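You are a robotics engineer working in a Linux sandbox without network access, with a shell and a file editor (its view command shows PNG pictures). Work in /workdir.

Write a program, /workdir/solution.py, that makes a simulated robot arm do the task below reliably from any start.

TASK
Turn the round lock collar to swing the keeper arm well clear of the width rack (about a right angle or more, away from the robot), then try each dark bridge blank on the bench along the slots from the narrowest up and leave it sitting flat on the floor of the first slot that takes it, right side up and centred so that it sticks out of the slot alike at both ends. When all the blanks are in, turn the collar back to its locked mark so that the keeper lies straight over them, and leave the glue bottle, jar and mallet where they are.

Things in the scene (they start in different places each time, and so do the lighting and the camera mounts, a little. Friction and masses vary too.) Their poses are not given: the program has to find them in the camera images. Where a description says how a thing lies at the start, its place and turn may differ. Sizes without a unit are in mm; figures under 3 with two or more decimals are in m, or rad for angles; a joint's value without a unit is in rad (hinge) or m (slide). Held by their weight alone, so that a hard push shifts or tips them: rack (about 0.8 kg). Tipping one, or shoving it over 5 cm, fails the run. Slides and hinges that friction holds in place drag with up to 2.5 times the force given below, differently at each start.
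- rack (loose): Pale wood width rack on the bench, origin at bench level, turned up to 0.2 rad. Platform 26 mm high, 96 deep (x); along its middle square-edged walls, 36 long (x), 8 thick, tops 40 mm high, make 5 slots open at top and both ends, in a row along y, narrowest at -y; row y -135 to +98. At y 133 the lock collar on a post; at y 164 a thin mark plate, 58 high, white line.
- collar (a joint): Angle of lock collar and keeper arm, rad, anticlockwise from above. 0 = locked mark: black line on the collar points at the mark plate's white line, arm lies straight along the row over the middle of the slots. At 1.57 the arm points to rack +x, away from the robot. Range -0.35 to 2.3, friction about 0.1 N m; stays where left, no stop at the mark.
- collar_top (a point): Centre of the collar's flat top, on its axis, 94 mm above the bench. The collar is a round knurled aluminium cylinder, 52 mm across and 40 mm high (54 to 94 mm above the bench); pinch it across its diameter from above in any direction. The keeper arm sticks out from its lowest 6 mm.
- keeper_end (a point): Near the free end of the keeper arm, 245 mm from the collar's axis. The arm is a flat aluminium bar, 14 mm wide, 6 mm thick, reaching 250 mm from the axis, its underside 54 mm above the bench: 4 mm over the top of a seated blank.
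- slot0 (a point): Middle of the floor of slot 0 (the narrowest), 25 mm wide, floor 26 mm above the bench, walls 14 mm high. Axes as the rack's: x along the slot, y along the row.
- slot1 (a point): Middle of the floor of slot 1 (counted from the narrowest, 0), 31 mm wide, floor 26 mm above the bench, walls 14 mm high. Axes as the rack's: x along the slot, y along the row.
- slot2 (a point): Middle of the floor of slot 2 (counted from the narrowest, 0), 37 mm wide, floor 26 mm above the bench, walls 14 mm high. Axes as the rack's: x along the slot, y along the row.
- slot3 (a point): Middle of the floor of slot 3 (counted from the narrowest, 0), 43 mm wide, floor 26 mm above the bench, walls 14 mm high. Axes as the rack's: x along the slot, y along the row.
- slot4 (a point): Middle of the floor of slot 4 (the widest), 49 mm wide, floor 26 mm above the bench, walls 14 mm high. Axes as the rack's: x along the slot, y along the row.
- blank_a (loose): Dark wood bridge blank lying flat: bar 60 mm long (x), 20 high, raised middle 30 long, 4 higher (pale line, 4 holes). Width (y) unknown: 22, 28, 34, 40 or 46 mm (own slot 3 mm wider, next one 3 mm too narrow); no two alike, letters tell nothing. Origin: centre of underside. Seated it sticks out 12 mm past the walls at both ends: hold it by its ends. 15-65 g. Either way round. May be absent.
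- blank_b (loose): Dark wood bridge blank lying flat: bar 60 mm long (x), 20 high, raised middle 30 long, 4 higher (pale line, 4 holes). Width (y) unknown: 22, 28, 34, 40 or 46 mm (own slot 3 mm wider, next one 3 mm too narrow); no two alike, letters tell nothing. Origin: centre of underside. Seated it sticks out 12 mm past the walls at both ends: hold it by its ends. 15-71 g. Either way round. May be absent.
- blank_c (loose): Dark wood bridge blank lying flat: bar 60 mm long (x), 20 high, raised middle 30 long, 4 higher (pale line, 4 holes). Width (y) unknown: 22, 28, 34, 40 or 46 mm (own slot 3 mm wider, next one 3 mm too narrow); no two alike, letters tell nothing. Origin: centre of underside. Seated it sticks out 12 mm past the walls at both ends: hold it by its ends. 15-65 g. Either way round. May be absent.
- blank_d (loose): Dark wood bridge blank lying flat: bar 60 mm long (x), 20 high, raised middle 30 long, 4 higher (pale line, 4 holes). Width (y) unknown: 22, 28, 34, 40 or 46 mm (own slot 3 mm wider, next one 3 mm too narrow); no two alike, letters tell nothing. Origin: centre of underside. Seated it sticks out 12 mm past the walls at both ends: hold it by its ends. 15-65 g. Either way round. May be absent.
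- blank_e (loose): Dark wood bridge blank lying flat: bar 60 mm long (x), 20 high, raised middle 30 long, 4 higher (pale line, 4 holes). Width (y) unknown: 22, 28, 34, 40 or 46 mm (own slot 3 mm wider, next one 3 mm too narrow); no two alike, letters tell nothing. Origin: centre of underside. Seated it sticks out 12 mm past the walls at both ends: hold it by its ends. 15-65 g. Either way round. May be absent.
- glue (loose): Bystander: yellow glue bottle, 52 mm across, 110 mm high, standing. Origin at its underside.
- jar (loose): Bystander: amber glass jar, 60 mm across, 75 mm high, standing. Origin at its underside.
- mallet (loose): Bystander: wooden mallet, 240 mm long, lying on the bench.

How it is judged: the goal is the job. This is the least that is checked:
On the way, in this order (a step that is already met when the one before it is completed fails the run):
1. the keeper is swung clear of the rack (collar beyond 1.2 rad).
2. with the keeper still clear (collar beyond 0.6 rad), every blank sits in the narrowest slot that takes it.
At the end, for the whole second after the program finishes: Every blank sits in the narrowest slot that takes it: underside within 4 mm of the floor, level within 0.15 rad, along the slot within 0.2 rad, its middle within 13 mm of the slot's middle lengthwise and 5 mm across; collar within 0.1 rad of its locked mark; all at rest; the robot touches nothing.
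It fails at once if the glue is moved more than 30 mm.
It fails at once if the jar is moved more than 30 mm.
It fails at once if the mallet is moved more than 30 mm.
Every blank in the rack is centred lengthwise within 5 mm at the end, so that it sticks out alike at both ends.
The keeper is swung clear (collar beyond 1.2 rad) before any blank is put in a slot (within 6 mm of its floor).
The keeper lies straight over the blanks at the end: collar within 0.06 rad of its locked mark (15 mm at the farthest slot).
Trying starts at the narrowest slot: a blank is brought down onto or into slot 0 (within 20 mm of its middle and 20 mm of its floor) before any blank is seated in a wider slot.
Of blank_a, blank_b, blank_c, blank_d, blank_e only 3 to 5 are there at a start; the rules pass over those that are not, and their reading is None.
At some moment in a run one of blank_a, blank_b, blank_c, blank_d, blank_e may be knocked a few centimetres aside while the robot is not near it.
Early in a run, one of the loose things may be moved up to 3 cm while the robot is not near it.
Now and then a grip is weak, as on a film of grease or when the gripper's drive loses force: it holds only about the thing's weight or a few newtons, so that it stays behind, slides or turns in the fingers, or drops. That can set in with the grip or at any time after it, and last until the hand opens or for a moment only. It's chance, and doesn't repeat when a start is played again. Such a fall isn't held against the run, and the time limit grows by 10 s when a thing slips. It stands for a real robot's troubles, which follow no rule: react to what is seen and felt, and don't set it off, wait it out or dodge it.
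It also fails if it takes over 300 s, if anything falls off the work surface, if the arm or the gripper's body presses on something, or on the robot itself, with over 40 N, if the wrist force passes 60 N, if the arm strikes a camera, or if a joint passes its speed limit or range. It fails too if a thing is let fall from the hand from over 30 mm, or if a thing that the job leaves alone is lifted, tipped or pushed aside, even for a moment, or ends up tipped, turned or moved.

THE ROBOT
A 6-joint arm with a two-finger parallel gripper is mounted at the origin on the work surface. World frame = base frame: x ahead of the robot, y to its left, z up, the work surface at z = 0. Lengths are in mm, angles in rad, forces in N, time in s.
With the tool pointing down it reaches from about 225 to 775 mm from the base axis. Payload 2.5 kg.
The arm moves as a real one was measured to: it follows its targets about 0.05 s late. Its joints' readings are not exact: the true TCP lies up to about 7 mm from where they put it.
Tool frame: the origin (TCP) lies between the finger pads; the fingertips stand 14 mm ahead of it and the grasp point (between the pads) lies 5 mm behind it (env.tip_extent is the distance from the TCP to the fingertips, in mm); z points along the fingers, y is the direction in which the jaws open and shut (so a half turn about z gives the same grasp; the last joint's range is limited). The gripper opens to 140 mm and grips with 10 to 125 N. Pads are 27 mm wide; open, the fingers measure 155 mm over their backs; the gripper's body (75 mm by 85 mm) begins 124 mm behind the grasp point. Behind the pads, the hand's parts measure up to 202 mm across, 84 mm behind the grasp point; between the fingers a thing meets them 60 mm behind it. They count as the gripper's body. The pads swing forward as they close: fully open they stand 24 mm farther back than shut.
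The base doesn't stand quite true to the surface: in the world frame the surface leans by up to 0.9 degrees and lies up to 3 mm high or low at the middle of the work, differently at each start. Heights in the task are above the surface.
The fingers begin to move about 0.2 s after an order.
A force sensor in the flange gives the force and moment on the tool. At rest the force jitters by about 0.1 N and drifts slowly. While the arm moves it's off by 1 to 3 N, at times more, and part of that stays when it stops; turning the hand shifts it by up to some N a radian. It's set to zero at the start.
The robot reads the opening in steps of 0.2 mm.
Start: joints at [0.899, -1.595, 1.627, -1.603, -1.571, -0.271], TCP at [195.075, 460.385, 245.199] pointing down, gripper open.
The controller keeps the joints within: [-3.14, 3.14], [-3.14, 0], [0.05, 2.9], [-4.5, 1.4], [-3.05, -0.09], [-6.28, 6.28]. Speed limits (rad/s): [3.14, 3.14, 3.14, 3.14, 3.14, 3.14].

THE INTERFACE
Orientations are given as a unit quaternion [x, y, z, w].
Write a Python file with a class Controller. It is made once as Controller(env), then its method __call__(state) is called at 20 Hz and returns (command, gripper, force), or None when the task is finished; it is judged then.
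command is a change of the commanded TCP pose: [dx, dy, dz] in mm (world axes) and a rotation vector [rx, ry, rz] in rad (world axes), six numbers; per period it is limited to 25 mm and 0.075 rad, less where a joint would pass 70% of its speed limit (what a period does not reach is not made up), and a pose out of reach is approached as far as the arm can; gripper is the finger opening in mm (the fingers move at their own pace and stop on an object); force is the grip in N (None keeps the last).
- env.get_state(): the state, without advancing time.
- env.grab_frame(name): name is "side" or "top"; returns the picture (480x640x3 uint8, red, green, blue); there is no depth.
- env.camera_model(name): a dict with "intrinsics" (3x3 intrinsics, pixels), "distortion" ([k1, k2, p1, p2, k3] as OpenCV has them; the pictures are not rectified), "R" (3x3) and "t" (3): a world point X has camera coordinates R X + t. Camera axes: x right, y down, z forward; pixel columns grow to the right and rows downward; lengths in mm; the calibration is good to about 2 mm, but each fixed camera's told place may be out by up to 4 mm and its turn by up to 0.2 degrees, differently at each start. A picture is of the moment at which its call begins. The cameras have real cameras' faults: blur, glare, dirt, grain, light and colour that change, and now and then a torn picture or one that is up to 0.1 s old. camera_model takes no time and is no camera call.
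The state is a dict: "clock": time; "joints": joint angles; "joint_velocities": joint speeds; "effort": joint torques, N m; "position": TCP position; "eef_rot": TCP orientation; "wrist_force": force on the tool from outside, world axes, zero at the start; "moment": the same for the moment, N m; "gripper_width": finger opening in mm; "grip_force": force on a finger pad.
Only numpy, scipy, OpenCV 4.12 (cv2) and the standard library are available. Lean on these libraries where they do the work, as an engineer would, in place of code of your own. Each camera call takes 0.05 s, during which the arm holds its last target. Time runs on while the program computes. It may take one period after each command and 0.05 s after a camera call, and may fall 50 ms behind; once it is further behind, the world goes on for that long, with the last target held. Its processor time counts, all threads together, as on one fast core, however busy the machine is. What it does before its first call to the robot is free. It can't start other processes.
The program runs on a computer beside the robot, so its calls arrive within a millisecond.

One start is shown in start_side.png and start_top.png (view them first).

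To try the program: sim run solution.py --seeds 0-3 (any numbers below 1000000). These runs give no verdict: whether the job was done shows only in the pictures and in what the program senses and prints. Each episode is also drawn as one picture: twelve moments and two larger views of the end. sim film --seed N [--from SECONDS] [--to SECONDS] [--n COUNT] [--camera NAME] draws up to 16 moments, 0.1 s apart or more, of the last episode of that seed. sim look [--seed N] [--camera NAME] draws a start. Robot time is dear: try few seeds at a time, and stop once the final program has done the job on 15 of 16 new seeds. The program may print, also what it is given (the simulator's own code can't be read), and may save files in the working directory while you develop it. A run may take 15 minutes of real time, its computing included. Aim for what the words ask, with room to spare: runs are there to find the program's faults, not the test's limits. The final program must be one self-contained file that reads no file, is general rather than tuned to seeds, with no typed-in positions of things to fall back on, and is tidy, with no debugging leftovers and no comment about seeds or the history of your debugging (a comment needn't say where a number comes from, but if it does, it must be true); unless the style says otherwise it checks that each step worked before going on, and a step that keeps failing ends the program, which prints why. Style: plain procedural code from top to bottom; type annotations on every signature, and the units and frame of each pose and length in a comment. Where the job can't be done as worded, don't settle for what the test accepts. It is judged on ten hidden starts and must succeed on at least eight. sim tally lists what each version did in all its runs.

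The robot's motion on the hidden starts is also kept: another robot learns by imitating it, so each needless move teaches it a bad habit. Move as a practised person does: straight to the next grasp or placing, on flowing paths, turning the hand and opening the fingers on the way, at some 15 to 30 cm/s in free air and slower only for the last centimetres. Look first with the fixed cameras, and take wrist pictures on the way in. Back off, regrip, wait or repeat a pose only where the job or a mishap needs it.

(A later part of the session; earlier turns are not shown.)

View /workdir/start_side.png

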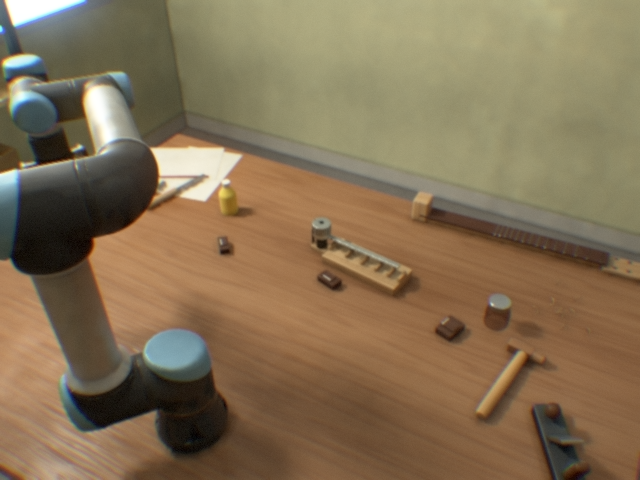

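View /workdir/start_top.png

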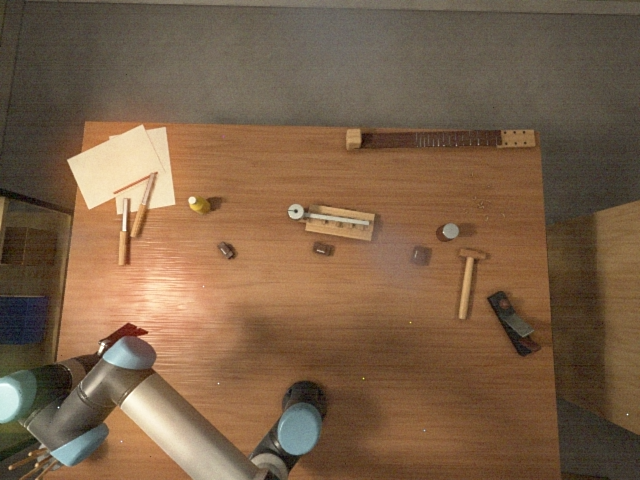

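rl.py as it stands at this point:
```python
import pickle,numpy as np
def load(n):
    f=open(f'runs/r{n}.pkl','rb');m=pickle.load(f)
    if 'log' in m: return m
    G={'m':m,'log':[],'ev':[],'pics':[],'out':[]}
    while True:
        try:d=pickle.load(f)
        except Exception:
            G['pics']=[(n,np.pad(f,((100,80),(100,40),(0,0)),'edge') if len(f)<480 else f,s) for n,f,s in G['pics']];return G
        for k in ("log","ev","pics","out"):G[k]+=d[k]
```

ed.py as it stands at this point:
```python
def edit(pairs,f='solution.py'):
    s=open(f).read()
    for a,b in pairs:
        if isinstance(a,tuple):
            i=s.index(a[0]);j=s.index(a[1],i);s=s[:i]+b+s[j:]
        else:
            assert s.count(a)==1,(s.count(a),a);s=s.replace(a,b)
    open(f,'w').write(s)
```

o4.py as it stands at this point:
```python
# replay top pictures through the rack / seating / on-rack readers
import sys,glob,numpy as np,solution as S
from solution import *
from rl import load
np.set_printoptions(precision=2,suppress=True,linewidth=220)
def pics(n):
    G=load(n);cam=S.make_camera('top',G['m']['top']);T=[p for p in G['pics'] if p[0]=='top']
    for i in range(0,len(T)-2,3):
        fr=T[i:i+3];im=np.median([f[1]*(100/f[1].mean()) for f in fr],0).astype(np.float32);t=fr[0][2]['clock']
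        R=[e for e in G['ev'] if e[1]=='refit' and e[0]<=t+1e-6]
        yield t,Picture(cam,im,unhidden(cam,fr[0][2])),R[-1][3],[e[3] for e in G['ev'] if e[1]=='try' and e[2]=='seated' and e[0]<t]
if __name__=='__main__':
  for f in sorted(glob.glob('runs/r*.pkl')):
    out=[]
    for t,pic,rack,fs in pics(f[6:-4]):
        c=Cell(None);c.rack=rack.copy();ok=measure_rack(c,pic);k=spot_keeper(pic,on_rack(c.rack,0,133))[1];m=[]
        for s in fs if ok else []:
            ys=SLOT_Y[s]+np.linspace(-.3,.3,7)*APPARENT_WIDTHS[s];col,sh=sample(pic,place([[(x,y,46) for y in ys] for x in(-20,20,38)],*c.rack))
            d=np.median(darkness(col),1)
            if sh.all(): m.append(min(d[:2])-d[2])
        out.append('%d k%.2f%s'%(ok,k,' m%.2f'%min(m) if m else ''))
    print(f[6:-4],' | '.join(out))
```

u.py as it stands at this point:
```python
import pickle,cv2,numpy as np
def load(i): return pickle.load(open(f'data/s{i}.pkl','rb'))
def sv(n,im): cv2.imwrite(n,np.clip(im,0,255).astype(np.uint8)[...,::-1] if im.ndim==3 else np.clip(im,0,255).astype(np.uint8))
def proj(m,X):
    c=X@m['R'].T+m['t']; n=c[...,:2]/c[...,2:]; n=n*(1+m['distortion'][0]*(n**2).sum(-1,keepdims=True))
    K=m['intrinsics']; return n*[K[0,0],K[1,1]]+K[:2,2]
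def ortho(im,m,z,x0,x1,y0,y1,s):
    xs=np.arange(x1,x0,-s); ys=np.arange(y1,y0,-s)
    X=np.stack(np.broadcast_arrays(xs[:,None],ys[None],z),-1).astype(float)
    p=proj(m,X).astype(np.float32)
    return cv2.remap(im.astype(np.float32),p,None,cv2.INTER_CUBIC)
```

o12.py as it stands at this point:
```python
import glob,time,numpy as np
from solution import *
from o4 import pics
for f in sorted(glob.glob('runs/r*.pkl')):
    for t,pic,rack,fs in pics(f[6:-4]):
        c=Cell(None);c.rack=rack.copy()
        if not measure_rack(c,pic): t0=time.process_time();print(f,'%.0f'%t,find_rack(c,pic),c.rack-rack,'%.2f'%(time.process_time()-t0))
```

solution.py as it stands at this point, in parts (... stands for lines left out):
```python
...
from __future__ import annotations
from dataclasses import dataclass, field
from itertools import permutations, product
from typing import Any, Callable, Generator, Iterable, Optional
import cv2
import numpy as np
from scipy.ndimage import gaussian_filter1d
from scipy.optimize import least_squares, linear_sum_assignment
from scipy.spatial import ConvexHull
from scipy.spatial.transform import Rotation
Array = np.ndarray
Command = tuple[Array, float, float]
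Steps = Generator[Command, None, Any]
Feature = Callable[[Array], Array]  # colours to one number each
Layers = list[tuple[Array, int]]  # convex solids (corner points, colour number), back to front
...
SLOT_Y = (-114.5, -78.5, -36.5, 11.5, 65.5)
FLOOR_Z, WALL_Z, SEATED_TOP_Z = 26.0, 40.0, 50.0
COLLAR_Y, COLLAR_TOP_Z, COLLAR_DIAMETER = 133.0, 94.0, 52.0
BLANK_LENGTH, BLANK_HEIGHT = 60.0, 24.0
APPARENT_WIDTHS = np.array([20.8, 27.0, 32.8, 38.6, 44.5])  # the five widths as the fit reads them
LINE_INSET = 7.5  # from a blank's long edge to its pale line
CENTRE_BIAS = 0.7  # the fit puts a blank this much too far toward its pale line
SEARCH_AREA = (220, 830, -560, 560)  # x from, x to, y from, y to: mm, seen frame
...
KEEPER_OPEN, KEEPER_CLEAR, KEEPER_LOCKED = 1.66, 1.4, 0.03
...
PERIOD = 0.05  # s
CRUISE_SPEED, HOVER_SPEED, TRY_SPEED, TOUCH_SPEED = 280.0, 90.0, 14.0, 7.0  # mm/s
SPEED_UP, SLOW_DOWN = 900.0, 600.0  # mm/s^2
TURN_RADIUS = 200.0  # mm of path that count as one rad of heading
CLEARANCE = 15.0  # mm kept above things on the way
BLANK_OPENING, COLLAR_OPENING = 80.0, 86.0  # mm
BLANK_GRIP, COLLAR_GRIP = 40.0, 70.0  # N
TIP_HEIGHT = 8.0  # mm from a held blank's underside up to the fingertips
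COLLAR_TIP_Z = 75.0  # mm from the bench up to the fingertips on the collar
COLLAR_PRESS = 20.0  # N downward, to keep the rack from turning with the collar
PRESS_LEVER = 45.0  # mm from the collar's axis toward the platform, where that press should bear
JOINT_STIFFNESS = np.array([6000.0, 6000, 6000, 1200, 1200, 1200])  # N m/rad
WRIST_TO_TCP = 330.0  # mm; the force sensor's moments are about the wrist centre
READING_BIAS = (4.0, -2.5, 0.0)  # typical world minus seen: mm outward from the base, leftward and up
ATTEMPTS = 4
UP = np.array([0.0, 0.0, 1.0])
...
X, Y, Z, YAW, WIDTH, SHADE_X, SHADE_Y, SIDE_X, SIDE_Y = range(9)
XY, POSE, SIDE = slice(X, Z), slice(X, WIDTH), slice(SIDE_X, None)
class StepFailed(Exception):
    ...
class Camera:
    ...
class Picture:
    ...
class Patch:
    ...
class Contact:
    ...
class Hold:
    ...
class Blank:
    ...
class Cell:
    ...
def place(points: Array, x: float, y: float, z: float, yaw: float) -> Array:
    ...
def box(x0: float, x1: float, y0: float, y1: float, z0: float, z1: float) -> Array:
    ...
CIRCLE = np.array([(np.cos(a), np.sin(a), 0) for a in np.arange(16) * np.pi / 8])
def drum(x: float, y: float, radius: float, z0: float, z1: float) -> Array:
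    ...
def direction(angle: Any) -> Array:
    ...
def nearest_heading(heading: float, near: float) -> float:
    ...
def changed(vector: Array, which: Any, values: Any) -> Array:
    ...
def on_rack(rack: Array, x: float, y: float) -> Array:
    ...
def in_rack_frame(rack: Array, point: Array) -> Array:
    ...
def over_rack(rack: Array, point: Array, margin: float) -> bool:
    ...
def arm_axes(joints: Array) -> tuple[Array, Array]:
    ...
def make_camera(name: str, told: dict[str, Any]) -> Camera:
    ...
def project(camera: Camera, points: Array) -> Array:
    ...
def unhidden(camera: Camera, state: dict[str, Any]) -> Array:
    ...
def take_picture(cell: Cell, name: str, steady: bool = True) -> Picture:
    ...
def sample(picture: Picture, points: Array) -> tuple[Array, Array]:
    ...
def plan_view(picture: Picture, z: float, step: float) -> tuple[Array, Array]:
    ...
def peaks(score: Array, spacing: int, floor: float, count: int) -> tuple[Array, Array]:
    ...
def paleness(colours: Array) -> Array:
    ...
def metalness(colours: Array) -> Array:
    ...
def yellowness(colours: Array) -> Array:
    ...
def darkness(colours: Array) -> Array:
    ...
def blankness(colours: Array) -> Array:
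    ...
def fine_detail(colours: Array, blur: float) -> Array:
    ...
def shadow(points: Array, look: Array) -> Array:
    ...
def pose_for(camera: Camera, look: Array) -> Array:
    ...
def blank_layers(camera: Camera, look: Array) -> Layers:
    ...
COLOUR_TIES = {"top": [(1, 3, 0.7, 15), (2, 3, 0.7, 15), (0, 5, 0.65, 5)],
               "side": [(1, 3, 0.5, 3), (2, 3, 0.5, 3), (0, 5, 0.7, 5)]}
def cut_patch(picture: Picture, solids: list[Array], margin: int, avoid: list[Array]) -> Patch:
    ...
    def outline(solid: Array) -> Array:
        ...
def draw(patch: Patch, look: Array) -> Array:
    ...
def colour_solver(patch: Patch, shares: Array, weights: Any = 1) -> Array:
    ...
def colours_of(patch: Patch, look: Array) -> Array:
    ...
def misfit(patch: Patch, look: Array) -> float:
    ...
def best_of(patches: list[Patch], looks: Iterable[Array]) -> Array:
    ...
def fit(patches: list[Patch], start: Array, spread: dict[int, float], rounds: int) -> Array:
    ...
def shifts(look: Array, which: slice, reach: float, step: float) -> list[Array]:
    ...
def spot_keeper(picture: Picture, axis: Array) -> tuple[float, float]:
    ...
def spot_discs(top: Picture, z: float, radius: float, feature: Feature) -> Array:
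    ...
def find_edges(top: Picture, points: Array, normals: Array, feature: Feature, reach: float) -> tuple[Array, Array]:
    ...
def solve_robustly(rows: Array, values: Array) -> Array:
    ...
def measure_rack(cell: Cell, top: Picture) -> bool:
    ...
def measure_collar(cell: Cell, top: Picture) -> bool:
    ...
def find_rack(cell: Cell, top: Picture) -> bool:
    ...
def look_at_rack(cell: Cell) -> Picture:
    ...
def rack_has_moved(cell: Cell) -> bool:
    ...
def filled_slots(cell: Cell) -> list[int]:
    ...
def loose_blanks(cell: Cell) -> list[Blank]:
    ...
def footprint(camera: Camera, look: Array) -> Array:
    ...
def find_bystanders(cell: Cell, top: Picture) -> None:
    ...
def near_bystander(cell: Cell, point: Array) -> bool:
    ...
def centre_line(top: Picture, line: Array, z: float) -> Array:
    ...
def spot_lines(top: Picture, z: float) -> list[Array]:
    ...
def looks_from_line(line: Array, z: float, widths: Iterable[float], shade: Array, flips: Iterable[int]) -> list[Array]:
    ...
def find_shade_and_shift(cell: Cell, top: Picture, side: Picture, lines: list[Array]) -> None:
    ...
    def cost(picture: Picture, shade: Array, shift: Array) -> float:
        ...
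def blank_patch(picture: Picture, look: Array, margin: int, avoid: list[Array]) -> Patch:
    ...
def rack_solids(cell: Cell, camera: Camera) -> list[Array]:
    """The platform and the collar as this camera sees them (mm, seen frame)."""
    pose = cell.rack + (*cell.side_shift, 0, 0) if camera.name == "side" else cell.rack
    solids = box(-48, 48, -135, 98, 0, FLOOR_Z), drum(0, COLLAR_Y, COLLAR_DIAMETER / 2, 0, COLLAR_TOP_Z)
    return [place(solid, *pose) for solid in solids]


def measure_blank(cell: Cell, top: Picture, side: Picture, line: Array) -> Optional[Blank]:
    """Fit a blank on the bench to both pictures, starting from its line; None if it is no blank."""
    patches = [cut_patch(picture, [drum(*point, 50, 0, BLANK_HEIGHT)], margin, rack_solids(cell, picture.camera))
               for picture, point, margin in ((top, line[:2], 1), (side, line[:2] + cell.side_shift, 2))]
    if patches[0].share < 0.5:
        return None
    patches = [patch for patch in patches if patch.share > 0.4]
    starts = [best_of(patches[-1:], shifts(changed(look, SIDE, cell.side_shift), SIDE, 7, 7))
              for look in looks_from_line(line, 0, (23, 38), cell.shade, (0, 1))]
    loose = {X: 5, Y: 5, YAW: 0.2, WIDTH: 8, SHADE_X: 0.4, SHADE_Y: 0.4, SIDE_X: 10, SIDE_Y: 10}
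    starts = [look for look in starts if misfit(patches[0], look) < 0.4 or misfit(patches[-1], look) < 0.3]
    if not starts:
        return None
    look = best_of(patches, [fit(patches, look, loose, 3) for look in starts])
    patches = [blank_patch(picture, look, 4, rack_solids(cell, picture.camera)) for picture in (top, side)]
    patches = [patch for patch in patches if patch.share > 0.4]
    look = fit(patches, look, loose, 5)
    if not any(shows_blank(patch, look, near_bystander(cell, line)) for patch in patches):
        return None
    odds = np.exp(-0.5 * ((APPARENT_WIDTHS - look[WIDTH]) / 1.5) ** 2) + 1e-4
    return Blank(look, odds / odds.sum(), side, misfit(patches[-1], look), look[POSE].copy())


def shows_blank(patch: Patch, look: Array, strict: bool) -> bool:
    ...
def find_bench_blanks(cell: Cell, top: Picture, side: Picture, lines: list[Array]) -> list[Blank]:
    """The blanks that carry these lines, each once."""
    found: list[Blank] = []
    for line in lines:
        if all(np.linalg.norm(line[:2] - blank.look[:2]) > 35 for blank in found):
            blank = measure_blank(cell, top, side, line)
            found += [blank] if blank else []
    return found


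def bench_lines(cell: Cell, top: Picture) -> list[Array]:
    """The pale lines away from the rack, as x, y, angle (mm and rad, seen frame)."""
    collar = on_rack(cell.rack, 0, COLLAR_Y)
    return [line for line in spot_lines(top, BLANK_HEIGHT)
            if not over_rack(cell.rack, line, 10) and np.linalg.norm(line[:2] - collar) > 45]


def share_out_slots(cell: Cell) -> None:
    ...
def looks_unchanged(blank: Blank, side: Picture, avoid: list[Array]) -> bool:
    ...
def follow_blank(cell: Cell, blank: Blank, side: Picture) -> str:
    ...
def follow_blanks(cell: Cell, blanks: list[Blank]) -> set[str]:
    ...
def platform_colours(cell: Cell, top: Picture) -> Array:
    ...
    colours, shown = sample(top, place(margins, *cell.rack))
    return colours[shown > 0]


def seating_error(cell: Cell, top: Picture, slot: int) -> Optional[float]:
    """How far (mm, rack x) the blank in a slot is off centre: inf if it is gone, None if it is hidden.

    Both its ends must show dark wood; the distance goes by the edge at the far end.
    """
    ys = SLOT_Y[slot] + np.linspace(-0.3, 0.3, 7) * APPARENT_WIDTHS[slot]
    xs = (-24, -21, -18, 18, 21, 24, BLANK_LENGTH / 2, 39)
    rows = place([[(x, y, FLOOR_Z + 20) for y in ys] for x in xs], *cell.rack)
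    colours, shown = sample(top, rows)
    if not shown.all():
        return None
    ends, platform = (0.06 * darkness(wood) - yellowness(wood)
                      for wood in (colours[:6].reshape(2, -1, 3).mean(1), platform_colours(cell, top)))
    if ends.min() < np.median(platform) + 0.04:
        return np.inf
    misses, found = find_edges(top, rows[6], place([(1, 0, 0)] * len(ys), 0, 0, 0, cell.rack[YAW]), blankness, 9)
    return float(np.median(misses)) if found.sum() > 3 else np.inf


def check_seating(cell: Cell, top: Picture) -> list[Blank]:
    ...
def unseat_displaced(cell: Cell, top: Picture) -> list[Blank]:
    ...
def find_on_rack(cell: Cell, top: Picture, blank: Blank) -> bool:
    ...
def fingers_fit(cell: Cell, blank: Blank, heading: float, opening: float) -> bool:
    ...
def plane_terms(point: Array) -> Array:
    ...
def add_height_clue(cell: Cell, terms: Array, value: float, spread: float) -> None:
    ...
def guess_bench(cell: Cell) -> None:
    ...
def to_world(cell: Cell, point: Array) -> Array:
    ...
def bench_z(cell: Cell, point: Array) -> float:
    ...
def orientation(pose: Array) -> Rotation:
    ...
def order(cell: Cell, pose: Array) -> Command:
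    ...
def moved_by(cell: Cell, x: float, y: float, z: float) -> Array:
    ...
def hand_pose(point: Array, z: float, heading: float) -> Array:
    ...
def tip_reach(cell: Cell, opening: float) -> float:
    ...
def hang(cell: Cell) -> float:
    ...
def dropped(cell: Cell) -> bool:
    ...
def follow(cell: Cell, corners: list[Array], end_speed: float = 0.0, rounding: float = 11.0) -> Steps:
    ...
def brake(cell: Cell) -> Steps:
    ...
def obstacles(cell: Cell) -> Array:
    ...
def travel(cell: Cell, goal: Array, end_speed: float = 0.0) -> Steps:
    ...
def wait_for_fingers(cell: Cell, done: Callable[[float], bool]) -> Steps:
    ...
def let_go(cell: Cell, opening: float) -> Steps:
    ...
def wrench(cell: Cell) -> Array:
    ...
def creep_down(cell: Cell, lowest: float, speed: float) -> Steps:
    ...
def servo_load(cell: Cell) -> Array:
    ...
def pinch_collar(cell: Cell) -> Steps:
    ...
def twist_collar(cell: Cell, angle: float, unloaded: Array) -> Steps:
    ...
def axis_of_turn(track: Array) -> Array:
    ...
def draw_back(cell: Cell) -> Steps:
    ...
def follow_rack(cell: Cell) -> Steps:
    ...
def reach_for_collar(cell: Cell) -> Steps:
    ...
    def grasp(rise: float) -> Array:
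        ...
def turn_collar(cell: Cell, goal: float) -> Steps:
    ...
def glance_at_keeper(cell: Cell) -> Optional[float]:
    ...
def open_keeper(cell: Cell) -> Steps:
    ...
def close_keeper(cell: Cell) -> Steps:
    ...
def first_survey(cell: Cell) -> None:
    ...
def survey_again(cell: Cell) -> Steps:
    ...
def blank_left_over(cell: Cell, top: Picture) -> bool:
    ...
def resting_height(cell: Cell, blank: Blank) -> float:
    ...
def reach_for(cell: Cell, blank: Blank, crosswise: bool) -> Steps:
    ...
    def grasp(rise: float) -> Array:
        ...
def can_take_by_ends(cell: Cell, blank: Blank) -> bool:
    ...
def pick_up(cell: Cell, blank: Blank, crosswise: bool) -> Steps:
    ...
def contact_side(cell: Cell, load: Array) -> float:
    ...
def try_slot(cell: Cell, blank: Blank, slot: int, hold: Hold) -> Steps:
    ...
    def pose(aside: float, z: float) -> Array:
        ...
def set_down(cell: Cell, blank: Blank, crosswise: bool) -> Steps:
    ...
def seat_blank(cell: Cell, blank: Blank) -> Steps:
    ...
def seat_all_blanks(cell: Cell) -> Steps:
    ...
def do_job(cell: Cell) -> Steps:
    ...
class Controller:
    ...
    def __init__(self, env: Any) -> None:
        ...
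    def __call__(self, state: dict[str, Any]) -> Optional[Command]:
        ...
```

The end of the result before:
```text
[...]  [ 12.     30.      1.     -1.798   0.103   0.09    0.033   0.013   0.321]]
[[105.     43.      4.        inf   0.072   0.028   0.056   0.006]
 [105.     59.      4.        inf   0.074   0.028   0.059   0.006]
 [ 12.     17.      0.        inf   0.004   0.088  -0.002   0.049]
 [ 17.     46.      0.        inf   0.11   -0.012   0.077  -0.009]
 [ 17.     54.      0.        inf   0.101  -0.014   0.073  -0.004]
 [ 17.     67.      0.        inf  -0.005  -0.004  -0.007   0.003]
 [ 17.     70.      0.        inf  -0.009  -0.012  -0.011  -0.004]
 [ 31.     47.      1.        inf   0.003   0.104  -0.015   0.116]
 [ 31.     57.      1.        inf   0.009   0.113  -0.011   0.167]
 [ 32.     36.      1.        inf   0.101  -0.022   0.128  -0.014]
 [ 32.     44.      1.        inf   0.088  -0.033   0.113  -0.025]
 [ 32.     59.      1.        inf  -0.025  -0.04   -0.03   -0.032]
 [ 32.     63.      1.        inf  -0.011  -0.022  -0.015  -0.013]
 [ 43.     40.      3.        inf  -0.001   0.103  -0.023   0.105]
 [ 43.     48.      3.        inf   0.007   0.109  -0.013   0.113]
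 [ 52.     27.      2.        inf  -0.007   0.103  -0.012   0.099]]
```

```bash
cd /workdir && export OMP_NUM_THREADS=1 OPENBLAS_NUM_THREADS=1; cp solution.py old/sol_batch1.py; cat > o16.py <<'E'
import sys,glob,time,numpy as np,importlib
S=importlib.import_module(sys.argv[1]);globals().update({k:v for k,v in vars(S).items() if k[0]!='_'})
from rl import load
np.set_printoptions(precision=1,suppress=True,linewidth=220)
rng=np.random.default_rng(1);res=[];T0=0
for fn in sorted(glob.glob('runs/r*.pkl'))[::2]:
    G=load(fn[6:-4]);c=Cell(None);c.cameras={n:make_camera(n,G['m'][n]) for n in('top','side')}
    def PP(n):
        T=[p for p in G['pics'] if p[0]==n][:3]
        return Picture(c.cameras[n],np.median([f[1]*(100/f[1].mean()) for f in T],0).astype(np.float32),unhidden(c.cameras[n],T[0][2]))
    top,side=PP('top'),PP('side');find_rack(c,top);find_bystanders(c,top)
    E=[e for e in G['ev'] if e[1]=='fblank'];L=[e[3] for e in E if e[0]==E[0][0] and e[2]=='there']
    if len(L)<2: continue
    a,b=min(((i,j) for i in range(len(L)) for j in range(len(L)) if i!=j),key=lambda p:np.linalg.norm(L[p[0]][:2]-L[p[1]][:2]));A,B=L[a],L[b]
    c.shade=np.median([l[5:7] for l in L],0);c.side_shift=np.median([l[7:] for l in L],0)
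    for rep in range(2):
        for tr in range(30):
            d=direction(rng.uniform(0,7));gap=rng.uniform(8,25);N=A.copy()
            hull=lambda l,g=0:cv2.convexHull(place(box(-30-g,30+g,-l[4]/2-g,l[4]/2+g,0,0),*l[:4])[:,:2].astype(np.float32))
            for r in range(20,150,2):
                N[:2]=B[:2]+d*r
                if cv2.intersectConvexConvex(hull(N),hull(B,gap))[0]<=0: break
            if not over_rack(c.rack,N,45) and all(np.linalg.norm(N[:2]-l[:2])>75 for l in L if l is not B): break
        else: continue
        out=[]
        for p in(top,side):
            f=footprint(p.camera,A);m=np.zeros((480,640),np.float32);cv2.fillConvexPoly(m,cv2.convexHull(project(p.camera,np.vstack([f,shadow(f,A)])).round().astype(np.int32)),1)
            m=cv2.GaussianBlur(cv2.dilate(m,np.ones((5,5))),(0,0),.7)[...,None];u,v=project(p.camera,A[:3]).astype(int);bg=np.median(p.image[v-25:v+25,u-25:u+25].reshape(-1,3),0)
            sh=np.round(project(p.camera,N[:3]+(0,0,12))-project(p.camera,A[:3]+(0,0,12))).astype(int)
            out.append(Picture(p.camera,(p.image*np.roll(1+m*(p.image/bg-1),sh[::-1],(0,1))).astype(np.float32),p.visible))
        t0=time.process_time();ls=[l for l in bench_lines(c,out[0]) if min(np.linalg.norm(l[:2]-q[:2]) for q in(N,B))<60];F=find_bench_blanks(c,*out,ls);T0+=time.process_time()-t0
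        for k,l in enumerate((B,N)):
            m=[x.look for x in F if np.linalg.norm(x.look[:2]-l[:2])<20]
            res.append((k,m[0][4]-l[4],(m[0][:2]-l[:2])@direction(l[3]+1.57)) if m else (k,np.nan,np.nan))
R=np.array(res)
for k in(0,1):
    r=R[R[:,0]==k];print(len(r),'missed',np.isnan(r[:,1]).sum(),'dw',np.sort(np.abs(r[~np.isnan(r[:,1]),1]))[-8:],'lat',np.sort(np.abs(r[~np.isnan(r[:,1]),2]))[-8:])
print(T0/len(R))
E
cp solution.py s_old.py; cat > e12.py <<'E'
from ed import edit
edit([
(("def measure_blank(","    if not any(shows_blank"),'''def measure_blank(cell: Cell, top: Picture, side: Picture, line: Array, others: list[Array]) -> Optional[Blank]:
    """Fit a blank on the bench to both pictures, starting from its line; None if it is no blank.

    `others` are the looks of the blanks beside it, whose pixels are left out.
    """
    avoid = {name: rack_solids(cell, camera) + [footprint(camera, other) for other in others]
             for name, camera in cell.cameras.items()}

    def close_patches(look: Array, margin: int) -> list[Patch]:
        patches = [blank_patch(picture, look, margin, avoid[picture.camera.name]) for picture in (top, side)]
        return [patch for patch in patches if patch.share > 0.4]

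    patches = [cut_patch(picture, [drum(*point, 50, 0, BLANK_HEIGHT)], margin, avoid[picture.camera.name])
               for picture, point, margin in ((top, line[:2], 1), (side, line[:2] + cell.side_shift, 2))]
    if patches[0].share < 0.4:
        return None
    patches = [patch for patch in patches if patch.share > 0.3]
    starts = [best_of(patches[-1:], shifts(changed(look, SIDE, cell.side_shift), SIDE, 7, 7))
              for look in looks_from_line(line, 0, (23, 38), cell.shade, (0, 1))]
    starts = [look for look in starts if any(misfit(patch, look) < (0.4 if patch.camera is top.camera else 0.25)
                                             for patch in close_patches(look, 2))]
    if not starts:
        return None
    loose = {X: 5, Y: 5, YAW: 0.2, WIDTH: 8, SHADE_X: 0.4, SHADE_Y: 0.4, SIDE_X: 10, SIDE_Y: 10}
    look = best_of(patches, [fit(patches, look, loose, 3) for look in starts])
    patches = close_patches(look, 4)
    look = fit(patches, look, loose, 5)
'''),
(("    found: list[Blank] = []\n    for line in lines:","def bench_lines"),'''    found: list[Blank] = []
    for k, line in enumerate(lines):
        if all(np.linalg.norm(line[:2] - blank.look[XY]) > 32 for blank in found):
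            others = [blank.look for blank in found]
            others += [np.array([*other[:2], 0, other[2], APPARENT_WIDTHS[0], *cell.shade, *cell.side_shift])
                       for other in lines[k + 1:]]  # the least that a line not yet measured may stand for
            others = [other for other in others if 36 < np.linalg.norm(other[XY] - line[:2]) < 130]
            blank = measure_blank(cell, top, side, line, others)
            found += [blank] if blank else []
    return found


'''),
(("    xs = (-24, -21","    return float(np.median(misses))"),'''    xs = (-25, -22, -19, 19, 22, 25, -42, -40, -38, 38, 40, 42)
    colours, shown = sample(top, place([[(x, y, FLOOR_Z + 20) for y in ys] for x in xs], *cell.rack))
    if not shown.all():
        return None
    wood, platform = (0.06 * darkness(part) - yellowness(part)
                      for part in (colours.reshape(4, -1, 3).mean(1), platform_colours(cell, top)))
    ends, beyond = np.split(wood - np.median(platform), 2)
    if ends.min() < 0.055 or np.any(beyond > 0.7 * ends):
        return np.inf
    far_end = place([(BLANK_LENGTH / 2, y, FLOOR_Z + 20) for y in ys], *cell.rack)
    misses, found = find_edges(top, far_end, place([(1, 0, 0)] * len(ys), 0, 0, 0, cell.rack[YAW]), blankness, 12)
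'''),
("Both its ends must show dark wood; the distance","Both its ends must show dark wood and the platform beyond them none; the distance"),
("the platform beyond them none; the distance goes by the edge at the far end.","the platform beyond them none. The distance goes by the far end's edge."),
])
E
python3 e12.py; python3 o16.py s_old; python3 o16.py solution; python3 - <<'E'
import glob,numpy as np
from solution import *
import solution as S
from o4 import pics
np.set_printoptions(precision=2,suppress=True,linewidth=220)
A=[];ds=(0,-6,-8,-10,-13,-18,6,8,10,13,18)
for f in sorted(glob.glob('runs/r*.pkl')):
  for t,pic,rack,fs in pics(f[6:-4]):
    c=Cell(None);c.rack=rack.copy()
    if not fs or not measure_rack(c,pic): continue
    r0=c.rack.copy();pc=platform_colours(c,pic);keep=S.platform_colours;S.platform_colours=lambda *a:pc
    for s in set(fs):
        e=[]
        for d in ds: c.rack=r0.copy();c.rack[:2]=on_rack(r0,-d,0);e.append(seating_error(c,pic,s))
        if e[0] is None: continue
        if abs(e[0])>3.3: print((f[6:-4],round(t),s,round(e[0],1)),end=' ')
        elif None not in e: A.append(e)
    S.platform_colours=keep
A=np.array(A);print('\n',len(A),A[:,0].mean(),A[:,0].std(),dict(zip(ds,(np.abs(A)<=4).sum(0).tolist())))
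E
```

```text
48 missed 14 dw [0.8 0.8 0.9 1.2 1.2 1.9 2.6 6.9] lat [0.4 0.4 0.5 0.6 0.6 1.  1.4 3.4]
48 missed 10 dw [ 2.5  3.   3.2  5.4  6.8  8.3 11.8 16.4] lat [2.3 2.3 2.3 2.7 2.7 3.2 8.8 9.7]
0.4609690063750001
48 missed 2 dw [0.8 0.9 1.1 1.1 1.2 1.2 6.7 7. ] lat [0.5 0.5 0.6 0.6 0.6 0.7 3.3 3.4]
48 missed 2 dw [2.6 2.9 3.5 3.7 4.7 5.  5.2 8. ] lat [2.2 2.3 2.4 2.4 2.6 2.6 3.  3.2]
0.6244053033541667
('105', 43, 4, inf) ('105', 51, 4, inf) ('105', 59, 4, inf) ('12', 17, 0, inf) ('17', 46, 0, inf) ('17', 54, 0, inf) ('17', 67, 0, inf) ('17', 70, 0, inf) ('28', 38, 3, -3.4) ('31', 47, 1, inf) ('31', 57, 1, inf) ('32', 36, 1, inf) ('32', 44, 1, inf) ('32', 59, 1, inf) ('32', 63, 1, inf) ('43', 40, 3, inf) ('43', 48, 3, inf) ('49', 24, 0, -3.3) ('52', 27, 2, inf) 
 538 -0.3216904147677779 0.8742767822176969 {0: 538, -6: 6, -8: 0, -10: 0, -13: 0, -18: 0, 6: 23, 8: 0, 10: 0, 13: 0, 18: 0}
```

```bash
cd /workdir && export OMP_NUM_THREADS=1 OPENBLAS_NUM_THREADS=1; sed -i 's/^            res.append((k,m/            if not m or abs(m[0][4]-l[4])>6: print(fn,k,"gap %.0f"%gap,l[:5],np.array(ls).round(1).tolist(),[x.look[:5] for x in F])\n&/' o16.py; python3 o16.py solution; cat > o17.py <<'E'
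import glob,time,numpy as np,solution as S
from solution import *
from rl import load
np.set_printoptions(precision=1,suppress=True,linewidth=220);W=[];T=[]
for fn in sorted(glob.glob('runs/r*.pkl')):
    G=load(fn[6:-4]);c=Cell(None);c.cameras={n:make_camera(n,G['m'][n]) for n in('top','side')}
    def PP(n):
        T=[p for p in G['pics'] if p[0]==n][:3]
        return Picture(c.cameras[n],np.median([f[1]*(100/f[1].mean()) for f in T],0).astype(np.float32),unhidden(c.cameras[n],T[0][2]))
    top,side=PP('top'),PP('side');t0=time.process_time();find_rack(c,top);find_bystanders(c,top);L=bench_lines(c,top);find_shade_and_shift(c,top,side,L[:3]);c.blanks=B=find_bench_blanks(c,top,side,L);T.append(time.process_time()-t0)
    truth=[(e[4][:2],e[3]) for e in G['ev'] if e[1]=='try' and e[2]=='seated' and e[4][2]==0]
    if len(B)!=int(G['out'][0][4]): print(fn,len(B),G['out'][0],[b.look[:5] for b in B])
    for b in B:
        if not fingers_fit(c,b,b.look[3],80): print(fn,'tight',b.look[:5],fingers_fit(c,b,b.look[3],72))
        W+=[(s,b.look[4]-APPARENT_WIDTHS[s]) for p,s in truth if np.linalg.norm(p-b.look[:2])<12][:1]
W=np.array(W);print([np.array((W[W[:,0]==k,1].mean(),W[W[:,0]==k,1].std())) for k in range(5)],np.sort(W[:,1])[[0,1,2,-3,-2,-1]],np.mean(T))
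E
python3 o17.py
```

```text
runs/r11.pkl 0 gap 8 [ 425.5 -181.1    0.     2.7   30.2] [[395.9, -200.5, 2.6]] []
runs/r11.pkl 1 gap 8 [ 395.1 -207.     0.     5.8   22.6] [[395.9, -200.5, 2.6]] []
runs/r39.pkl 0 gap 14 [ 406.3 -254.1    0.     3.8   38.9] [[454.1, -288.6, 0.7]] [array([ 450.4, -283.1,    0. ,    3.8,   29.5])]
runs/r43.pkl 1 gap 10 [535.2  50.3   0.    3.   19.2] [[533.3, 51.3, 3.0], [537.0, 122.2, 2.1]] [array([523.9, 116.1,   0. ,   5.2,  44.2])]
runs/r47.pkl 1 gap 11 [ 596.4 -209.1    0.     2.1   37.7] [[558.4, -243.2, 2.6], [584.0, -217.3, 2.2], [609.5, -182.0, 2.3]] [array([ 549.1, -255.7,    0. ,    5.6,   46.5]), array([ 597.7, -208.8,    0. ,    2.1,   45.7])]
runs/r55.pkl 0 gap 25 [545.9 -52.4   0.    3.4  37.9] [[469.5, -15.1, 1.9], [546.4, -63.7, 0.2]] [array([466.4, -16.4,   0. ,   5.1,  21.8]), array([545.9, -55.9,   0. ,   3.4,  30.9])]
runs/r55.pkl 0 gap 14 [545.9 -52.4   0.    3.4  37.9] [[587.8, -109.3, 1.9], [546.1, -64.2, 0.2]] [array([ 582.7, -112.2,    0. ,    5.1,   26.6]), array([545.4, -55.9,   0. ,   3.4,  31.2])]
48 missed 2 dw [0.8 0.9 1.1 1.1 1.2 1.2 6.7 7. ] lat [0.5 0.5 0.6 0.6 0.6 0.7 3.3 3.4]
48 missed 2 dw [2.6 2.9 3.5 3.7 4.7 5.  5.2 8. ] lat [2.2 2.3 2.4 2.4 2.6 2.6 3.  3.2]
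0.5962952849791668
runs/r112.pkl 5 0.0 3 blanks on the bench [array([ 424.3, -175.1,    0. ,    4.4,   23. ]), array([479.7, -60.8,   0. ,   2.1,  42.2]), array([ 476.3, -214.4,    0. ,    0.9,   28.2]), array([476.7, 117.3,   0. ,   5.5,  34.9]), array([307.7, 319.8,   0. ,   1.3,  38.3])]
[array([0.9, 4.2]), array([-0.3,  1.7]), array([-0. ,  1.5]), array([-0.3,  1.6]), array([0. , 1.2])] [-6.  -4.  -3.2  4.   4.7 23. ] 3.3111018417659563
```

```bash
cd /workdir && export OMP_NUM_THREADS=1 OPENBLAS_NUM_THREADS=1; sed -i 's/^W=np.array(W);print/W=np.array(W);print/; s/^        W+=\(.*\)$/        w=\1;W+=w\n        if w and abs(w[0][1])>3: print(fn,w,b.look,[e[4][:5] for e in G["ev"] if e[1]=="try" and e[2]=="seated" and e[3]==w[0][0]])/' o17.py; python3 o17.py
```

```text
runs/r11.pkl [(2, np.float64(-3.03341823882014))] [ 425.5 -181.3    0.     2.7   29.8   -0.4   -1.2    4.2    1.3] [array([ 425.5, -181.1,    0. ,    2.7,   30.2])]
runs/r112.pkl 5 0.0 3 blanks on the bench [array([ 424.3, -175.1,    0. ,    4.4,   23. ]), array([479.7, -60.8,   0. ,   2.1,  42.2]), array([ 476.3, -214.4,    0. ,    0.9,   28.2]), array([476.7, 117.3,   0. ,   5.5,  34.9]), array([307.7, 319.8,   0. ,   1.3,  38.3])]
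runs/r18.pkl [(1, np.float64(4.664955137111246))] [ 564.6 -134.4    0.     0.1   31.7   -0.5   -1.1    2.2    5.3] [array([ 564.4, -133.6,    0. ,    0.1,   29.5])]
runs/r33.pkl [(3, np.float64(3.9928155438543342))] [ 351.3 -366.6    0.     5.4   42.6    0.1   -1.1   -3.1   -2. ] [array([ 351.4, -366.4,    0. ,    5.4,   42.3])]
runs/r42.pkl [(1, np.float64(-3.248241683425455))] [ 311.1 -364.3    0.     2.    23.8   -0.7   -1.     2.7    2.9] [array([ 311.8, -363.6,    0. ,    2. ,   25.5])]
runs/r42.pkl [(0, np.float64(22.950681397626962))] [346.8 377.3   0.    5.8  43.8  -0.4  -0.   -5.6  -7. ] [array([352.8, 387.6,   0. ,   5.8,  20.4])]
runs/r49.pkl [(3, np.float64(-5.966914241524812))] [ 496.  -241.7    0.     3.2   32.6   -0.3   -1.5    3.4   -0.1] [array([ 496.6, -238.9,    0. ,    3.1,   37.5])]
runs/r55.pkl [(0, np.float64(3.539685157035951))] [473.1 -94.6   0.    5.1  24.3  -0.6  -1.1  -5.6  -6.8] [array([473.8, -94.4,   0. ,   5.1,  23.1])]
runs/r57.pkl [(1, np.float64(-4.036538069158944))] [471.7 202.7   0.    2.9  23.   -0.4  -1.2   3.    0.8] [array([471.7, 202.7,   0. ,   2.9,  23. ])]
[array([0.9, 4.2]), array([-0.3,  1.7]), array([-0. ,  1.5]), array([-0.3,  1.6]), array([0. , 1.2])] [-6.  -4.  -3.2  4.   4.7 23. ] 3.4184618935957443
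```

```bash
cd /workdir && export OMP_NUM_THREADS=1 OPENBLAS_NUM_THREADS=1; python3 - <<'E'
from ed import edit
edit([(("    starts = [look for look in starts if any","        return None\n    loose"),'''    if not any(misfit(patch, look) < (0.4 if patch.camera is top.camera else 0.25)
               for look in starts for patch in close_patches(look, 2)):
''')])
E
python3 o17.py | cut -c1-200; python3 o16.py solution | cut -c1-200
```

```text
runs/r11.pkl [(2, np.float64(-3.03341823882014))] [ 425.5 -181.3    0.     2.7   29.8   -0.4   -1.2    4.2    1.3] [array([ 425.5, -181.1,    0. ,    2.7,   30.2])]
runs/r112.pkl 5 0.0 3 blanks on the bench [array([ 424.3, -175.1,    0. ,    4.4,   23. ]), array([479.7, -60.8,   0. ,   2.1,  42.2]), array([ 476.3, -214.4,    0. ,    0.9,   28.2]), array([476.7, 1
runs/r18.pkl [(1, np.float64(4.664955137111246))] [ 564.6 -134.4    0.     0.1   31.7   -0.5   -1.1    2.2    5.3] [array([ 564.4, -133.6,    0. ,    0.1,   29.5])]
runs/r33.pkl [(3, np.float64(3.9928155438543342))] [ 351.3 -366.6    0.     5.4   42.6    0.1   -1.1   -3.1   -2. ] [array([ 351.4, -366.4,    0. ,    5.4,   42.3])]
runs/r42.pkl [(1, np.float64(-3.248241683425455))] [ 311.1 -364.3    0.     2.    23.8   -0.7   -1.     2.7    2.9] [array([ 311.8, -363.6,    0. ,    2. ,   25.5])]
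runs/r42.pkl [(0, np.float64(22.950681397626962))] [346.8 377.3   0.    5.8  43.8  -0.4  -0.   -5.6  -7. ] [array([352.8, 387.6,   0. ,   5.8,  20.4])]
runs/r49.pkl [(3, np.float64(-5.966914241524812))] [ 496.  -241.7    0.     3.2   32.6   -0.3   -1.5    3.4   -0.1] [array([ 496.6, -238.9,    0. ,    3.1,   37.5])]
runs/r55.pkl [(0, np.float64(3.539685157035951))] [473.1 -94.6   0.    5.1  24.3  -0.6  -1.1  -5.6  -6.8] [array([473.8, -94.4,   0. ,   5.1,  23.1])]
runs/r55.pkl [(2, np.float64(5.795790046653259))] [545.2 -52.3   0.    3.4  38.6  -0.7  -1.2 -19.6 -16.9] [array([545.9, -52.4,   0. ,   3.4,  37.9])]
runs/r57.pkl [(1, np.float64(-4.036538069158944))] [471.7 202.7   0.    2.9  23.   -0.4  -1.2   3.    0.8] [array([471.7, 202.7,   0. ,   2.9,  23. ])]
[array([0.9, 4.2]), array([-0.3,  1.7]), array([0.1, 1.8]), array([-0.3,  1.6]), array([0. , 1.2])] [-6.  -4.  -3.2  4.7  5.8 23. ] 3.680310422702129
runs/r11.pkl 0 gap 8 [ 425.5 -181.1    0.     2.7   30.2] [[395.9, -200.5, 2.6]] []
runs/r11.pkl 1 gap 8 [ 395.1 -207.     0.     5.8   22.6] [[395.9, -200.5, 2.6]] []
runs/r39.pkl 0 gap 14 [ 406.3 -254.1    0.     3.8   38.9] [[454.1, -288.6, 0.7]] [array([ 450.4, -283.1,    0. ,    3.8,   29.5])]
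runs/r43.pkl 1 gap 10 [535.2  50.3   0.    3.   19.2] [[533.3, 51.3, 3.0], [537.0, 122.2, 2.1]] [array([523.9, 116.1,   0. ,   5.2,  44.2])]
runs/r47.pkl 1 gap 11 [ 596.4 -209.1    0.     2.1   37.7] [[558.4, -243.2, 2.6], [584.0, -217.3, 2.2], [609.5, -182.0, 2.3]] [array([ 549.1, -255.7,    0. ,    5.6,   46.5]), array([ 597.7, -208.8,  
runs/r55.pkl 0 gap 25 [545.9 -52.4   0.    3.4  37.9] [[469.5, -15.1, 1.9], [546.4, -63.7, 0.2]] [array([466.4, -16.4,   0. ,   5.1,  21.8]), array([545.9, -55.9,   0. ,   3.4,  30.9])]
runs/r55.pkl 0 gap 14 [545.9 -52.4   0.    3.4  37.9] [[587.8, -109.3, 1.9], [546.1, -64.2, 0.2]] [array([ 582.7, -112.2,    0. ,    5.1,   26.6]), array([545.4, -55.9,   0. ,   3.4,  31.2])]
48 missed 2 dw [0.8 0.9 1.1 1.1 1.2 1.2 6.7 7. ] lat [0.5 0.5 0.6 0.6 0.6 0.7 3.3 3.4]
48 missed 2 dw [2.6 2.9 3.5 3.7 4.7 5.  5.2 8. ] lat [2.2 2.3 2.4 2.4 2.6 2.6 3.  3.2]
0.6637402130312499
```

```bash
cd /workdir && export OMP_NUM_THREADS=1 OPENBLAS_NUM_THREADS=1; cat > o14.py <<'E'
import sys,numpy as np,solution as S
from solution import *
from rl import load
from u import sv
np.set_printoptions(precision=2,suppress=True,linewidth=220)
o=[];ft=S.fit
for n,p in (('42',(350,382)),('49',(496,-240)),('55',(545,-52))):
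    def f(P,l,*a):
        r=ft(P,l,*a)
        if np.linalg.norm(l[:2]-p)<30: print('   ',l,'->',r,[(round(misfit(q,r),3),round(q.share,2)) for q in P])
        return r
    S.fit=f
    G=load(n);c=Cell(None);c.cameras={k:make_camera(k,G['m'][k]) for k in('top','side')}
    def PP(k):
        T=[p for p in G['pics'] if p[0]==k][:3]
        return Picture(c.cameras[k],np.median([f[1]*(100/f[1].mean()) for f in T],0).astype(np.float32),unhidden(c.cameras[k],T[0][2]))
    top,side=PP('top'),PP('side');find_rack(c,top);find_bystanders(c,top);L=bench_lines(c,top);find_shade_and_shift(c,top,side,L[:3])
    print(n,np.array(L).round(1).tolist(),c.shade,c.side_shift);B=find_bench_blanks(c,top,side,L);print(np.array([b.look for b in B]))
    o.append(np.vstack([cv2.resize(cv2.getRectSubPix(q.image*1.25,(61,61),tuple(project(q.camera,np.array([*p,10.])).round())),None,fx=7,fy=7,interpolation=cv2.INTER_CUBIC) for q in(top,side)]))
sv('pics/z.png',np.hstack(o))
E
python3 o14.py
```

View /workdir/pics/z.png

```text
42 [[306.5, -365.4, 2.0], [353.5, 390.2, 2.6], [474.2, -67.8, 0.5], [447.0, 204.9, 1.6], [502.5, 49.1, 1.6], [359.7, 342.4, 1.7], [606.1, -415.2, 1.8], [672.5, -549.7, 1.7]] [-0.78 -0.78] [-4. -4.]
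    [355.51 393.65   0.     2.62  23.    -0.78  -0.78 -11.   -11.  ] -> [354.7  393.19   0.     2.66  21.55  -0.82  -1.1   -7.81 -14.28] [(0.257, np.float64(0.83)), (0.124, np.float64(0.76))]
    [359.26 400.14   0.     2.62  38.    -0.78  -0.78   3.    -4.  ] -> [357.49 398.28   0.     2.55  33.54  -0.71  -1.     2.76  -2.33] [(0.362, np.float64(0.83)), (0.151, np.float64(0.76))]
    [351.51 386.72   0.     5.76  23.    -0.78  -0.78  -4.   -11.  ] -> [351.39 386.42   0.     5.8   23.73  -0.67  -0.8   -4.83  -8.52] [(0.196, np.float64(0.83)), (0.121, np.float64(0.76))]
    [347.76 380.22   0.     5.76  38.    -0.78  -0.78  -4.   -11.  ] -> [347.57 378.43   0.     5.8   41.21  -0.59  -0.2   -5.44  -7.2 ] [(0.169, np.float64(0.83)), (0.138, np.float64(0.76))]
    [347.57 378.43   0.     5.8   41.21  -0.59  -0.2   -5.44  -7.2 ] -> [346.83 377.35   0.     5.79  43.75  -0.38  -0.02  -5.57  -7.05] [(0.176, np.float64(0.77)), (0.129, np.float64(0.7))]
[[ 311.14 -364.31    0.      2.01   23.75   -0.75   -1.03    2.72    2.94]
 [ 346.83  377.35    0.      5.79   43.75   -0.38   -0.02   -5.57   -7.05]
 [ 478.74  -75.55    0.      0.59   33.83   -0.78   -1.16    6.15    5.65]
 [ 433.88  200.63    0.      4.71   38.79   -0.78   -0.95    6.09    6.95]
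 [ 488.09   46.89    0.      4.79   45.29   -0.82   -1.15    6.63    6.46]]
49 [[390.4, 378.4, 0.3], [558.8, -103.6, 0.3], [433.1, -147.9, 0.4], [469.9, 203.6, 1.7], [495.9, -250.3, 3.1], [572.6, -448.3, 2.1], [504.4, -213.0, 0.0]] [-0.  -1.1] [ 4. -4.]
    [ 496.2  -246.35    0.      3.05   23.     -0.     -1.1     4.      3.  ] -> [ 495.77 -243.59    0.      3.15   28.49   -0.27   -1.26    3.48   -0.25] [(0.119, np.float64(0.76)), (0.049, np.float64(0.74))]
    [ 496.86 -238.88    0.      3.05   38.     -0.     -1.1     4.      3.  ] -> [ 496.53 -236.88    0.      3.13   41.65   -0.29   -1.2     3.29   -0.33] [(0.128, np.float64(0.76)), (0.054, np.float64(0.74))]
    [ 495.51 -254.32    0.      6.2    23.     -0.     -1.1     4.      3.  ] -> [ 494.92 -251.31    0.      6.24   18.8    -0.28   -1.41    3.33    1.03] [(0.13, np.float64(0.76)), (0.073, np.float64(0.74))]
    [ 494.85 -261.79    0.      6.2    38.     -0.     -1.1    -3.      3.  ] -> [ 494.59 -257.91    0.      6.16   31.56   -0.16   -1.04    1.94    2.76] [(0.234, np.float64(0.76)), (0.163, np.float64(0.74))]
    [ 495.77 -243.59    0.      3.15   28.49   -0.27   -1.26    3.48   -0.25] -> [ 495.98 -241.67    0.      3.15   32.63   -0.32   -1.48    3.38   -0.14] [(0.085, np.float64(0.81)), (0.043, np.float64(0.77))]
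[[ 390.71  380.66    0.      3.33   19.99   -0.42   -0.97    8.27    4.11]
 [ 556.25  -95.94    0.      3.44   31.2    -0.26   -1.37    3.23   -0.7 ]
 [ 435.6  -154.22    0.      0.44   28.85   -0.47   -1.35    2.61   -1.36]
 [ 484.24  203.86    0.      1.64   43.97   -0.28   -1.04    6.55    1.86]
 [ 495.98 -241.67    0.      3.15   32.63   -0.32   -1.48    3.38   -0.14]]
55 [[414.0, 299.3, 0.9], [477.8, -92.0, 1.9], [546.4, -63.6, 0.3], [651.0, -364.6, 1.7]] [-0.78 -0.78] [-12. -12.]
    [547.48 -67.45   0.     0.26  23.    -0.78  -0.78 -19.    -5.  ] -> [546.79 -67.     0.     0.18  21.66  -0.73  -0.86 -15.24  -2.88] [(0.309, np.float64(1.0)), (0.401, np.float64(0.77))]
    [549.42 -74.7    0.     0.26  38.    -0.78  -0.78 -19.    -5.  ] -> [547.65 -72.24   0.     0.19  32.31  -0.74  -0.7  -19.74   1.8 ] [(0.437, np.float64(1.0)), (0.321, np.float64(0.77))]
    [545.4  -59.72   0.     3.4   23.    -0.78  -0.78 -19.   -12.  ] -> [545.62 -56.3    0.     3.36  30.58  -0.67  -1.03 -18.53 -13.89] [(0.199, np.float64(1.0)), (0.329, np.float64(0.77))]
    [543.46 -52.48   0.     3.4   38.    -0.78  -0.78 -19.   -19.  ] -> [544.57 -51.89   0.     3.4   39.9   -0.61  -1.01 -18.53 -17.29] [(0.189, np.float64(1.0)), (0.266, np.float64(0.77))]
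    [544.57 -51.89   0.     3.4   39.9   -0.61  -1.01 -18.53 -17.29] -> [545.18 -52.27   0.     3.38  38.6   -0.71  -1.18 -19.58 -16.91] [(0.158, np.float64(0.94)), (0.356, np.float64(0.67))]
[[404.53 305.8    0.     4.06  38.47  -0.84  -0.84  -8.51 -12.62]
 [473.12 -94.61   0.     5.06  24.34  -0.59  -1.11  -5.57  -6.82]
 [545.18 -52.27   0.     3.38  38.6   -0.71  -1.18 -19.58 -16.91]]
```

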